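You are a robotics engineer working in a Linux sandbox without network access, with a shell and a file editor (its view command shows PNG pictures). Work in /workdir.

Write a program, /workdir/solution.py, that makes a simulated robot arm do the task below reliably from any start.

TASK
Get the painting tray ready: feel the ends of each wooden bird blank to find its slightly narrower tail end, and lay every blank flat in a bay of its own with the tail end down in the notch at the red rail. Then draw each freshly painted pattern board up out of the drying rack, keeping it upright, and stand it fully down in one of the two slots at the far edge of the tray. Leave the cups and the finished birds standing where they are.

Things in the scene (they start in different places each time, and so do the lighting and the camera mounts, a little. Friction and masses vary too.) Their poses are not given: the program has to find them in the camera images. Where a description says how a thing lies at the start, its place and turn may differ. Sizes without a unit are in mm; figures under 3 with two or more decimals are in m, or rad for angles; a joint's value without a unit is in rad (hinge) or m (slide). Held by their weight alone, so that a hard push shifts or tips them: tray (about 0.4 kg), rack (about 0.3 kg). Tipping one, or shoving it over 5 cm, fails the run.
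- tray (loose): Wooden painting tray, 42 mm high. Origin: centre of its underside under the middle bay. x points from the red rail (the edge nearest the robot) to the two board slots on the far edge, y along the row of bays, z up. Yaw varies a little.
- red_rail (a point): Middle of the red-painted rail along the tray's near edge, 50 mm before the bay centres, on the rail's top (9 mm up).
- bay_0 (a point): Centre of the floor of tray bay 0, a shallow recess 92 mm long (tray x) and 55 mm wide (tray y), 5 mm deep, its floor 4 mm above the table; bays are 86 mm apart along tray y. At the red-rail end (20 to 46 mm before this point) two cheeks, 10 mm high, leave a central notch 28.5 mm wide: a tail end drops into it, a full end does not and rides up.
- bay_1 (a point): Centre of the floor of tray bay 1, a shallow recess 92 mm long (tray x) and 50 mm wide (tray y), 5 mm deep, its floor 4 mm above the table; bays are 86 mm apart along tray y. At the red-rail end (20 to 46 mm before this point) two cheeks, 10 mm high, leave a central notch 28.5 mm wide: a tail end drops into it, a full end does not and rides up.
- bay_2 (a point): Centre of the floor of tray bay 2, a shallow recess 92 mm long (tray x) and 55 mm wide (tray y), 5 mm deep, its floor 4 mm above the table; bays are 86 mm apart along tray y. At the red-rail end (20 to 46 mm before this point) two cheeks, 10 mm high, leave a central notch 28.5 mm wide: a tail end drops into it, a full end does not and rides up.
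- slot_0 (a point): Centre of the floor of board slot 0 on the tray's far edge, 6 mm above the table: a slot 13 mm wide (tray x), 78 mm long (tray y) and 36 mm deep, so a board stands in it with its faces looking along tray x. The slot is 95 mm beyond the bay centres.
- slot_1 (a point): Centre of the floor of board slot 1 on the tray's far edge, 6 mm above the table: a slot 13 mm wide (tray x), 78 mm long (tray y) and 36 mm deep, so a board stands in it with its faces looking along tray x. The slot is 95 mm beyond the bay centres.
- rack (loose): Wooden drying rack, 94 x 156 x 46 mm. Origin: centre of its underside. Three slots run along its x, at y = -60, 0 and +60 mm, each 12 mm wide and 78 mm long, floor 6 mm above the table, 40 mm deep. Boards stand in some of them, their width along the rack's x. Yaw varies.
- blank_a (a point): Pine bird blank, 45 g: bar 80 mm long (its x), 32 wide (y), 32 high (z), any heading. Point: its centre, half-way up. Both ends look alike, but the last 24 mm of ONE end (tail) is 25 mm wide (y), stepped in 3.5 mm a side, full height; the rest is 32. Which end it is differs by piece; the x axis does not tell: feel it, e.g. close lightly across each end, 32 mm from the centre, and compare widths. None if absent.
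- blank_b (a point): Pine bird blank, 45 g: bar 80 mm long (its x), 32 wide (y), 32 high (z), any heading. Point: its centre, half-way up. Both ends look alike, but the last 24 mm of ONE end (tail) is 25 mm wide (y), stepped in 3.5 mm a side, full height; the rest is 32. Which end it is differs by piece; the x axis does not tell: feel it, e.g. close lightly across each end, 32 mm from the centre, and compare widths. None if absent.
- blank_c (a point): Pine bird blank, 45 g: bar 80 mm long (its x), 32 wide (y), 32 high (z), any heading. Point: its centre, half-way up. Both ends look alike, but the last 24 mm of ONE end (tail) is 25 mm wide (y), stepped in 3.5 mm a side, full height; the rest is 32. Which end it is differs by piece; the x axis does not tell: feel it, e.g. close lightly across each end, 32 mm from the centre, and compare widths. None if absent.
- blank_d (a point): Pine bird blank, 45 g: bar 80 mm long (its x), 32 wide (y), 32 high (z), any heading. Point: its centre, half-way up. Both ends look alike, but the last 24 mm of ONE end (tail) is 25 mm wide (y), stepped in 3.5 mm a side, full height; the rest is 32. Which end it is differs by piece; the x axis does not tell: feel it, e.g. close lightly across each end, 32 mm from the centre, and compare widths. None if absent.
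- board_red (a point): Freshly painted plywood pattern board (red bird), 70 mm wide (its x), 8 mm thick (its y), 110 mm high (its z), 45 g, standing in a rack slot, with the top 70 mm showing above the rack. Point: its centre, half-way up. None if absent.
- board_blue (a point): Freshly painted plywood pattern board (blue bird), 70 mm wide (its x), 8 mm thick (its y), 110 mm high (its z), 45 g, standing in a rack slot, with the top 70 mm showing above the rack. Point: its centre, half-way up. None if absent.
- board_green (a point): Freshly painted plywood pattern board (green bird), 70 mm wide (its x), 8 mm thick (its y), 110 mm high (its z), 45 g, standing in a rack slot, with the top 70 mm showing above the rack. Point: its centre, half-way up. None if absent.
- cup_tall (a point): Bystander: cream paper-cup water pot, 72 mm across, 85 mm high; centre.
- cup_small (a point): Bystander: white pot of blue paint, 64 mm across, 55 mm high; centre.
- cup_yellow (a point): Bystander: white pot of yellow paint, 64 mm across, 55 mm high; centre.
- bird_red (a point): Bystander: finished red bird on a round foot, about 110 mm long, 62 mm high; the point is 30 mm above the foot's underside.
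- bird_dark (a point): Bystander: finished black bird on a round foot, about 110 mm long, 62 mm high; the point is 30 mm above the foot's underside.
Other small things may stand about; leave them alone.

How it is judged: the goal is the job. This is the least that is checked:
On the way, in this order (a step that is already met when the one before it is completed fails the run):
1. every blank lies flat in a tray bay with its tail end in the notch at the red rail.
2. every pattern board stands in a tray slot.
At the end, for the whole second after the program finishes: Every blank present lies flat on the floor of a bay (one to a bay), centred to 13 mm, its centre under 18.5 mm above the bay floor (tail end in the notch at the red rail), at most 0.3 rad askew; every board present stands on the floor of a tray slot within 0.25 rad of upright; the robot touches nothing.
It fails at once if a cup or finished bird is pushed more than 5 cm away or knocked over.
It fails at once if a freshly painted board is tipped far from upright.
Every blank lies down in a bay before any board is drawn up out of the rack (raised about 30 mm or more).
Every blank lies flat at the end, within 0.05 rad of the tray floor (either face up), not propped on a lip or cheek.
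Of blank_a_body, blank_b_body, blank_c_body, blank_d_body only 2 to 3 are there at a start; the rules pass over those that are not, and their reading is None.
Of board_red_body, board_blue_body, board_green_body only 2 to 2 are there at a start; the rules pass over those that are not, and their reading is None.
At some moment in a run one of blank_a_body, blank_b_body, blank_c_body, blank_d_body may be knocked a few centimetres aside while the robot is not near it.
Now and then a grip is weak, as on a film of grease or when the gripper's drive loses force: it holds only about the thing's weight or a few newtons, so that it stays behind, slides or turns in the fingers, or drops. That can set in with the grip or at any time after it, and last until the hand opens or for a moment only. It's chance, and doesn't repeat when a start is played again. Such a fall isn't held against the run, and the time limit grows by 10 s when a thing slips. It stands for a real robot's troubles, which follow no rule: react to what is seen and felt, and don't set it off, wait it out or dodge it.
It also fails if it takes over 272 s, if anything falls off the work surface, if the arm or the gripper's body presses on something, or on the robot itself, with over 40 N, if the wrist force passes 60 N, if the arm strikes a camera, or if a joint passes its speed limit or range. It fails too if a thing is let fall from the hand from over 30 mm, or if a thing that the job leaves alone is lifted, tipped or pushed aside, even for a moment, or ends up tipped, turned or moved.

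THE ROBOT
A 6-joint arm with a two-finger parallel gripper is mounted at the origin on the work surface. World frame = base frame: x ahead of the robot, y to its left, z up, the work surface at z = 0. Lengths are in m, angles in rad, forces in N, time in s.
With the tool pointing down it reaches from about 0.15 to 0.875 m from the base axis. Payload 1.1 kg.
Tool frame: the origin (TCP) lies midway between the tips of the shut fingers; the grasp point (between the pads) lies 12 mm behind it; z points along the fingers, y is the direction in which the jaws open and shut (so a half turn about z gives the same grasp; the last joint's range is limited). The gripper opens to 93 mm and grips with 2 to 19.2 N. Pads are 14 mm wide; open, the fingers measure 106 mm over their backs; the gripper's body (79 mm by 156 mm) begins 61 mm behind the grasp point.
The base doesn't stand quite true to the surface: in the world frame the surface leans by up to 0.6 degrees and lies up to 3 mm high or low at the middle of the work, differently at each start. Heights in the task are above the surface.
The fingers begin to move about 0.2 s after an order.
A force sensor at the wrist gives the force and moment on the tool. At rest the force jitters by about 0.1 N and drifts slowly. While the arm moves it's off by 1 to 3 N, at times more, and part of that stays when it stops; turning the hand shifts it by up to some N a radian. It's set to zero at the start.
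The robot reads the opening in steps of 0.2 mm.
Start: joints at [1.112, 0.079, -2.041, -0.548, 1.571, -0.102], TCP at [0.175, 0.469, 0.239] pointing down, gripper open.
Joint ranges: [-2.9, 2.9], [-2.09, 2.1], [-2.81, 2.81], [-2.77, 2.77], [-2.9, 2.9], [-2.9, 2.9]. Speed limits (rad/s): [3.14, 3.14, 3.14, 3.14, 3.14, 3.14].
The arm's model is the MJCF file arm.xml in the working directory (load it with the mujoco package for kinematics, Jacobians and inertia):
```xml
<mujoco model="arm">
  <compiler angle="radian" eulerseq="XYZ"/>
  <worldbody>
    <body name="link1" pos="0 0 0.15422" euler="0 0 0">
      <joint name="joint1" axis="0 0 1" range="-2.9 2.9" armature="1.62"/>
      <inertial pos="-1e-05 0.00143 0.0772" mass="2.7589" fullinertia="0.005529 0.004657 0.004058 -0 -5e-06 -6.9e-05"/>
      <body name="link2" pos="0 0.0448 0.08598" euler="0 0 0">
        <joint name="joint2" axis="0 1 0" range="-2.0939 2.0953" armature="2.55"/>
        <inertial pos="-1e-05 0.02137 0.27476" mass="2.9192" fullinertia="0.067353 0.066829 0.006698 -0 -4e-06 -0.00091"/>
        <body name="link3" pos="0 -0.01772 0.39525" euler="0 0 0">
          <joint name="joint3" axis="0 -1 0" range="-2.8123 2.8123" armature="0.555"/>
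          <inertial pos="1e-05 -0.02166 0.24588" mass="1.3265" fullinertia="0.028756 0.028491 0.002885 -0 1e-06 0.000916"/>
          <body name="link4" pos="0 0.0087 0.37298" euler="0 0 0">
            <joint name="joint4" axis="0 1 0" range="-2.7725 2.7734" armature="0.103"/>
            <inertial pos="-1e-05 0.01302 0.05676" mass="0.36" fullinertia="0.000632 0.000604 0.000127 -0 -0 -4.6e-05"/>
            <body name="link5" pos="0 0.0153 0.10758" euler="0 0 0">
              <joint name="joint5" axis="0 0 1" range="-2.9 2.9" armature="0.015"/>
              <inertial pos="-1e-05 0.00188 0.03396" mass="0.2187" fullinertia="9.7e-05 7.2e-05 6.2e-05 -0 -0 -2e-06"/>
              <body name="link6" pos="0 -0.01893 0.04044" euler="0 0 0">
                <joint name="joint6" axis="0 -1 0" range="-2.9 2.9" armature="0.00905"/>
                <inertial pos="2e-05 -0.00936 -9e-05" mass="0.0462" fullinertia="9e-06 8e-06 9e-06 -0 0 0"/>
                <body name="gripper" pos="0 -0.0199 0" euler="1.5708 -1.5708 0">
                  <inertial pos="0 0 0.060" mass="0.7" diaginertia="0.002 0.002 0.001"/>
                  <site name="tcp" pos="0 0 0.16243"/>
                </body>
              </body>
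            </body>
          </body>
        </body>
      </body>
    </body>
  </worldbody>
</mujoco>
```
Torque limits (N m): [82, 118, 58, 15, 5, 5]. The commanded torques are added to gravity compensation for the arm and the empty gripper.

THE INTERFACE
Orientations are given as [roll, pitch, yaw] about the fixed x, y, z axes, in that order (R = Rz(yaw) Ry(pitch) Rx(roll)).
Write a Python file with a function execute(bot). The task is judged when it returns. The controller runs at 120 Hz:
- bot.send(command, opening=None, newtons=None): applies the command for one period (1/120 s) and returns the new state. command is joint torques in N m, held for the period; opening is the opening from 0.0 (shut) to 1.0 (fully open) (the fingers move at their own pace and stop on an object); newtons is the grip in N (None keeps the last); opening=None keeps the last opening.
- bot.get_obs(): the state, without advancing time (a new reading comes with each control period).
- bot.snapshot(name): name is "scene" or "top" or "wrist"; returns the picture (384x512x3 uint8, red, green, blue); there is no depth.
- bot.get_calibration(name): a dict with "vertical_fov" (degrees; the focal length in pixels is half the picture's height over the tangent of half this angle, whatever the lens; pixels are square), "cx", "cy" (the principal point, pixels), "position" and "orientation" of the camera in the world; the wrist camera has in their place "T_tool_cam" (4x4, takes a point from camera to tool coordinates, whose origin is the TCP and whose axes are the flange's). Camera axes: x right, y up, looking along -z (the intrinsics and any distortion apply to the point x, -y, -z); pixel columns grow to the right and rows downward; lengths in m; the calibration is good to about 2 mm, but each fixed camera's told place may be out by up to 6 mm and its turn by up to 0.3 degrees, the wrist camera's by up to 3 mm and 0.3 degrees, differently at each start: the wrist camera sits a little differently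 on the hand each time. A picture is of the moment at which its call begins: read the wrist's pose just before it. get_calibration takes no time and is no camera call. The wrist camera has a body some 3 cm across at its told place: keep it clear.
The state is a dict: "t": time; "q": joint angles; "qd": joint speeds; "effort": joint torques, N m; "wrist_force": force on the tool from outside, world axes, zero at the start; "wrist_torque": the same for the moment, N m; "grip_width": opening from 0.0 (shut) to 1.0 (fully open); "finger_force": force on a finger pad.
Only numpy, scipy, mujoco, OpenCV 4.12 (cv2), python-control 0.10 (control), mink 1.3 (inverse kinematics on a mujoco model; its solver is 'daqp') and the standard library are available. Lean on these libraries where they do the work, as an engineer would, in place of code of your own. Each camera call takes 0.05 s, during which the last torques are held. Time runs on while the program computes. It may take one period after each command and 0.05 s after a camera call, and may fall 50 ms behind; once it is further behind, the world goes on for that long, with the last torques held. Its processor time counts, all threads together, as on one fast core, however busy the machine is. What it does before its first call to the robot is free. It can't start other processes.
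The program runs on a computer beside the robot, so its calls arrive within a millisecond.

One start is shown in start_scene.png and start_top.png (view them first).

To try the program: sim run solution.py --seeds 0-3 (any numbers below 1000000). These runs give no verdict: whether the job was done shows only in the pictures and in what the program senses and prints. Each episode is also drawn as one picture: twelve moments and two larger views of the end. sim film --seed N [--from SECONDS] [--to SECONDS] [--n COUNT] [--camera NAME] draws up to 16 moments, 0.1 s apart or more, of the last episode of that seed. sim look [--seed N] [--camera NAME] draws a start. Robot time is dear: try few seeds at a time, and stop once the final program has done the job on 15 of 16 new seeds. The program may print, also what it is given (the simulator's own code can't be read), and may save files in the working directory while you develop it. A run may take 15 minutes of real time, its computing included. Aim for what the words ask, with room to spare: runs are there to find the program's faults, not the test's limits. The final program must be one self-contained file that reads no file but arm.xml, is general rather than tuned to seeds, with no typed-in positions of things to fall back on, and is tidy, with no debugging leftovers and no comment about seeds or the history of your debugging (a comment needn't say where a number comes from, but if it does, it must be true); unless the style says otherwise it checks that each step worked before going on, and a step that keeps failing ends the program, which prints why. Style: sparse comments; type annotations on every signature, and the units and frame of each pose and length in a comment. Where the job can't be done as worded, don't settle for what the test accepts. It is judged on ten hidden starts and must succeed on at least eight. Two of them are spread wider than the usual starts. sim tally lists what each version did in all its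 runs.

View /workdir/start_scene.png

View /workdir/start_top.png

```bash
cd /workdir; ls -la; cat arm.xml; sim --help; sim run --help; sim look --help; sim film --help; nproc; python -c "import matplotlib"
```

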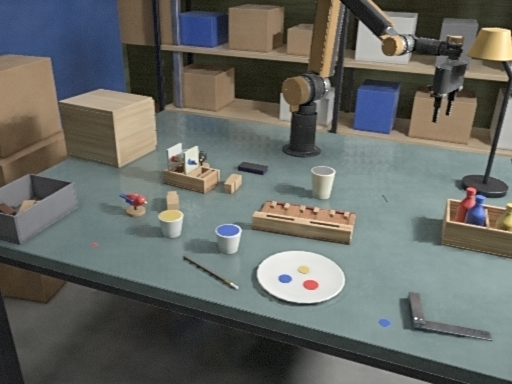

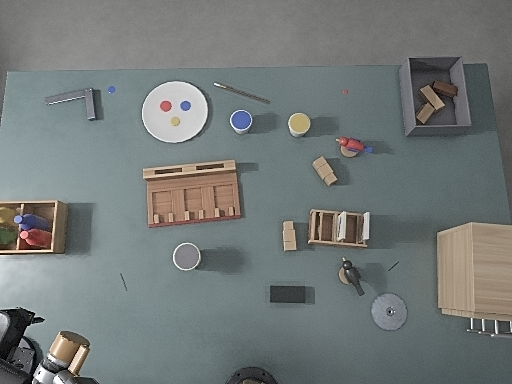

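```text
total 552
drwxr-xr-x  3 agent agent   4096 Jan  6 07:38 .
drwxr-xr-x 23 root  root    4096 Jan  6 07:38 ..
-rw-r--r--  1 agent agent   2072 Jan  1  1970 arm.xml
drwxr-xr-x  2 agent agent   4096 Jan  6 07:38 pics
-rw-r--r--  1 agent agent 274401 Jan  1  1970 start_scene.png
-rw-r--r--  1 agent agent 273617 Jan  1  1970 start_top.png
<mujoco model="arm">
  <compiler angle="radian" eulerseq="XYZ"/>
  <worldbody>
    <body name="link1" pos="0 0 0.15422" euler="0 0 0">
      <joint name="joint1" axis="0 0 1" range="-2.9 2.9" armature="1.62"/>
      <inertial pos="-1e-05 0.00143 0.0772" mass="2.7589" fullinertia="0.005529 0.004657 0.004058 -0 -5e-06 -6.9e-05"/>
      <body name="link2" pos="0 0.0448 0.08598" euler="0 0 0">
        <joint name="joint2" axis="0 1 0" range="-2.0939 2.0953" armature="2.55"/>
        <inertial pos="-1e-05 0.02137 0.27476" mass="2.9192" fullinertia="0.067353 0.066829 0.006698 -0 -4e-06 -0.00091"/>
        <body name="link3" pos="0 -0.01772 0.39525" euler="0 0 0">
          <joint name="joint3" axis="0 -1 0" range="-2.8123 2.8123" armature="0.555"/>
          <inertial pos="1e-05 -0.02166 0.24588" mass="1.3265" fullinertia="0.028756 0.028491 0.002885 -0 1e-06 0.000916"/>
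          <body name="link4" pos="0 0.0087 0.37298" euler="0 0 0">
            <joint name="joint4" axis="0 1 0" range="-2.7725 2.7734" armature="0.103"/>
            <inertial pos="-1e-05 0.01302 0.05676" mass="0.36" fullinertia="0.000632 0.000604 0.000127 -0 -0 -4.6e-05"/>
            <body name="link5" pos="0 0.0153 0.10758" euler="0 0 0">
              <joint name="joint5" axis="0 0 1" range="-2.9 2.9" armature="0.015"/>
              <inertial pos="-1e-05 0.00188 0.03396" mass="0.2187" fullinertia="9.7e-05 7.2e-05 6.2e-05 -0 -0 -2e-06"/>
              <body name="link6" pos="0 -0.01893 0.04044" euler="0 0 0">
                <joint name="joint6" axis="0 -1 0" range="-2.9 2.9" armature="0.00905"/>
                <inertial pos="2e-05 -0.00936 -9e-05" mass="0.0462" fullinertia="9e-06 8e-06 9e-06 -0 0 0"/>
                <body name="gripper" pos="0 -0.0199 0" euler="1.5708 -1.5708 0">
                  <inertial pos="0 0 0.060" mass="0.7" diaginertia="0.002 0.002 0.001"/>
                  <site name="tcp" pos="0 0 0.16243"/>
                </body>
              </body>
            </body>
          </body>
        </body>
      </body>
    </body>
  </worldbody>
</mujoco>usage: sim [-h] {run,look,film,tally} ...

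positional arguments:
  {run,look,film,tally}

options:
  -h, --help            show this help message and exit
usage: sim run [-h] [--seeds SEEDS] [--film] program

positional arguments:
  program

options:
  -h, --help     show this help message and exit
  --seeds SEEDS
  --film
usage: sim look [-h] [--seed SEED] [--camera CAMERA]

options:
  -h, --help       show this help message and exit
  --seed SEED
  --camera CAMERA
usage: sim film [-h] [--seed SEED] [--from START] [--to STOP] [--n N]
                [--camera CAMERA]

options:
  -h, --help       show this help message and exit
  --seed SEED
  --from START
  --to STOP
  --n N
  --camera CAMERA
4
```

```bash
cd /workdir; for s in 0 1 2 3 4 5 6 7; do sim look --seed $s --camera top; done; sim look --seed 0 --camera wrist; sim look --seed 0; ls pics; pip list 2>/dev/null
```

```text
picture: /workdir/pics/look_1.png
picture: /workdir/pics/look_2.png
picture: /workdir/pics/look_3.png
picture: /workdir/pics/look_4.png
picture: /workdir/pics/look_5.png
picture: /workdir/pics/look_6.png
picture: /workdir/pics/look_7.png
picture: /workdir/pics/look_8.png
picture: /workdir/pics/look_9.png
picture: /workdir/pics/look_10.png
look_1.png
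look_10.png
look_2.png
look_3.png
look_4.png
look_5.png
look_6.png
look_7.png
look_8.png
look_9.png
```

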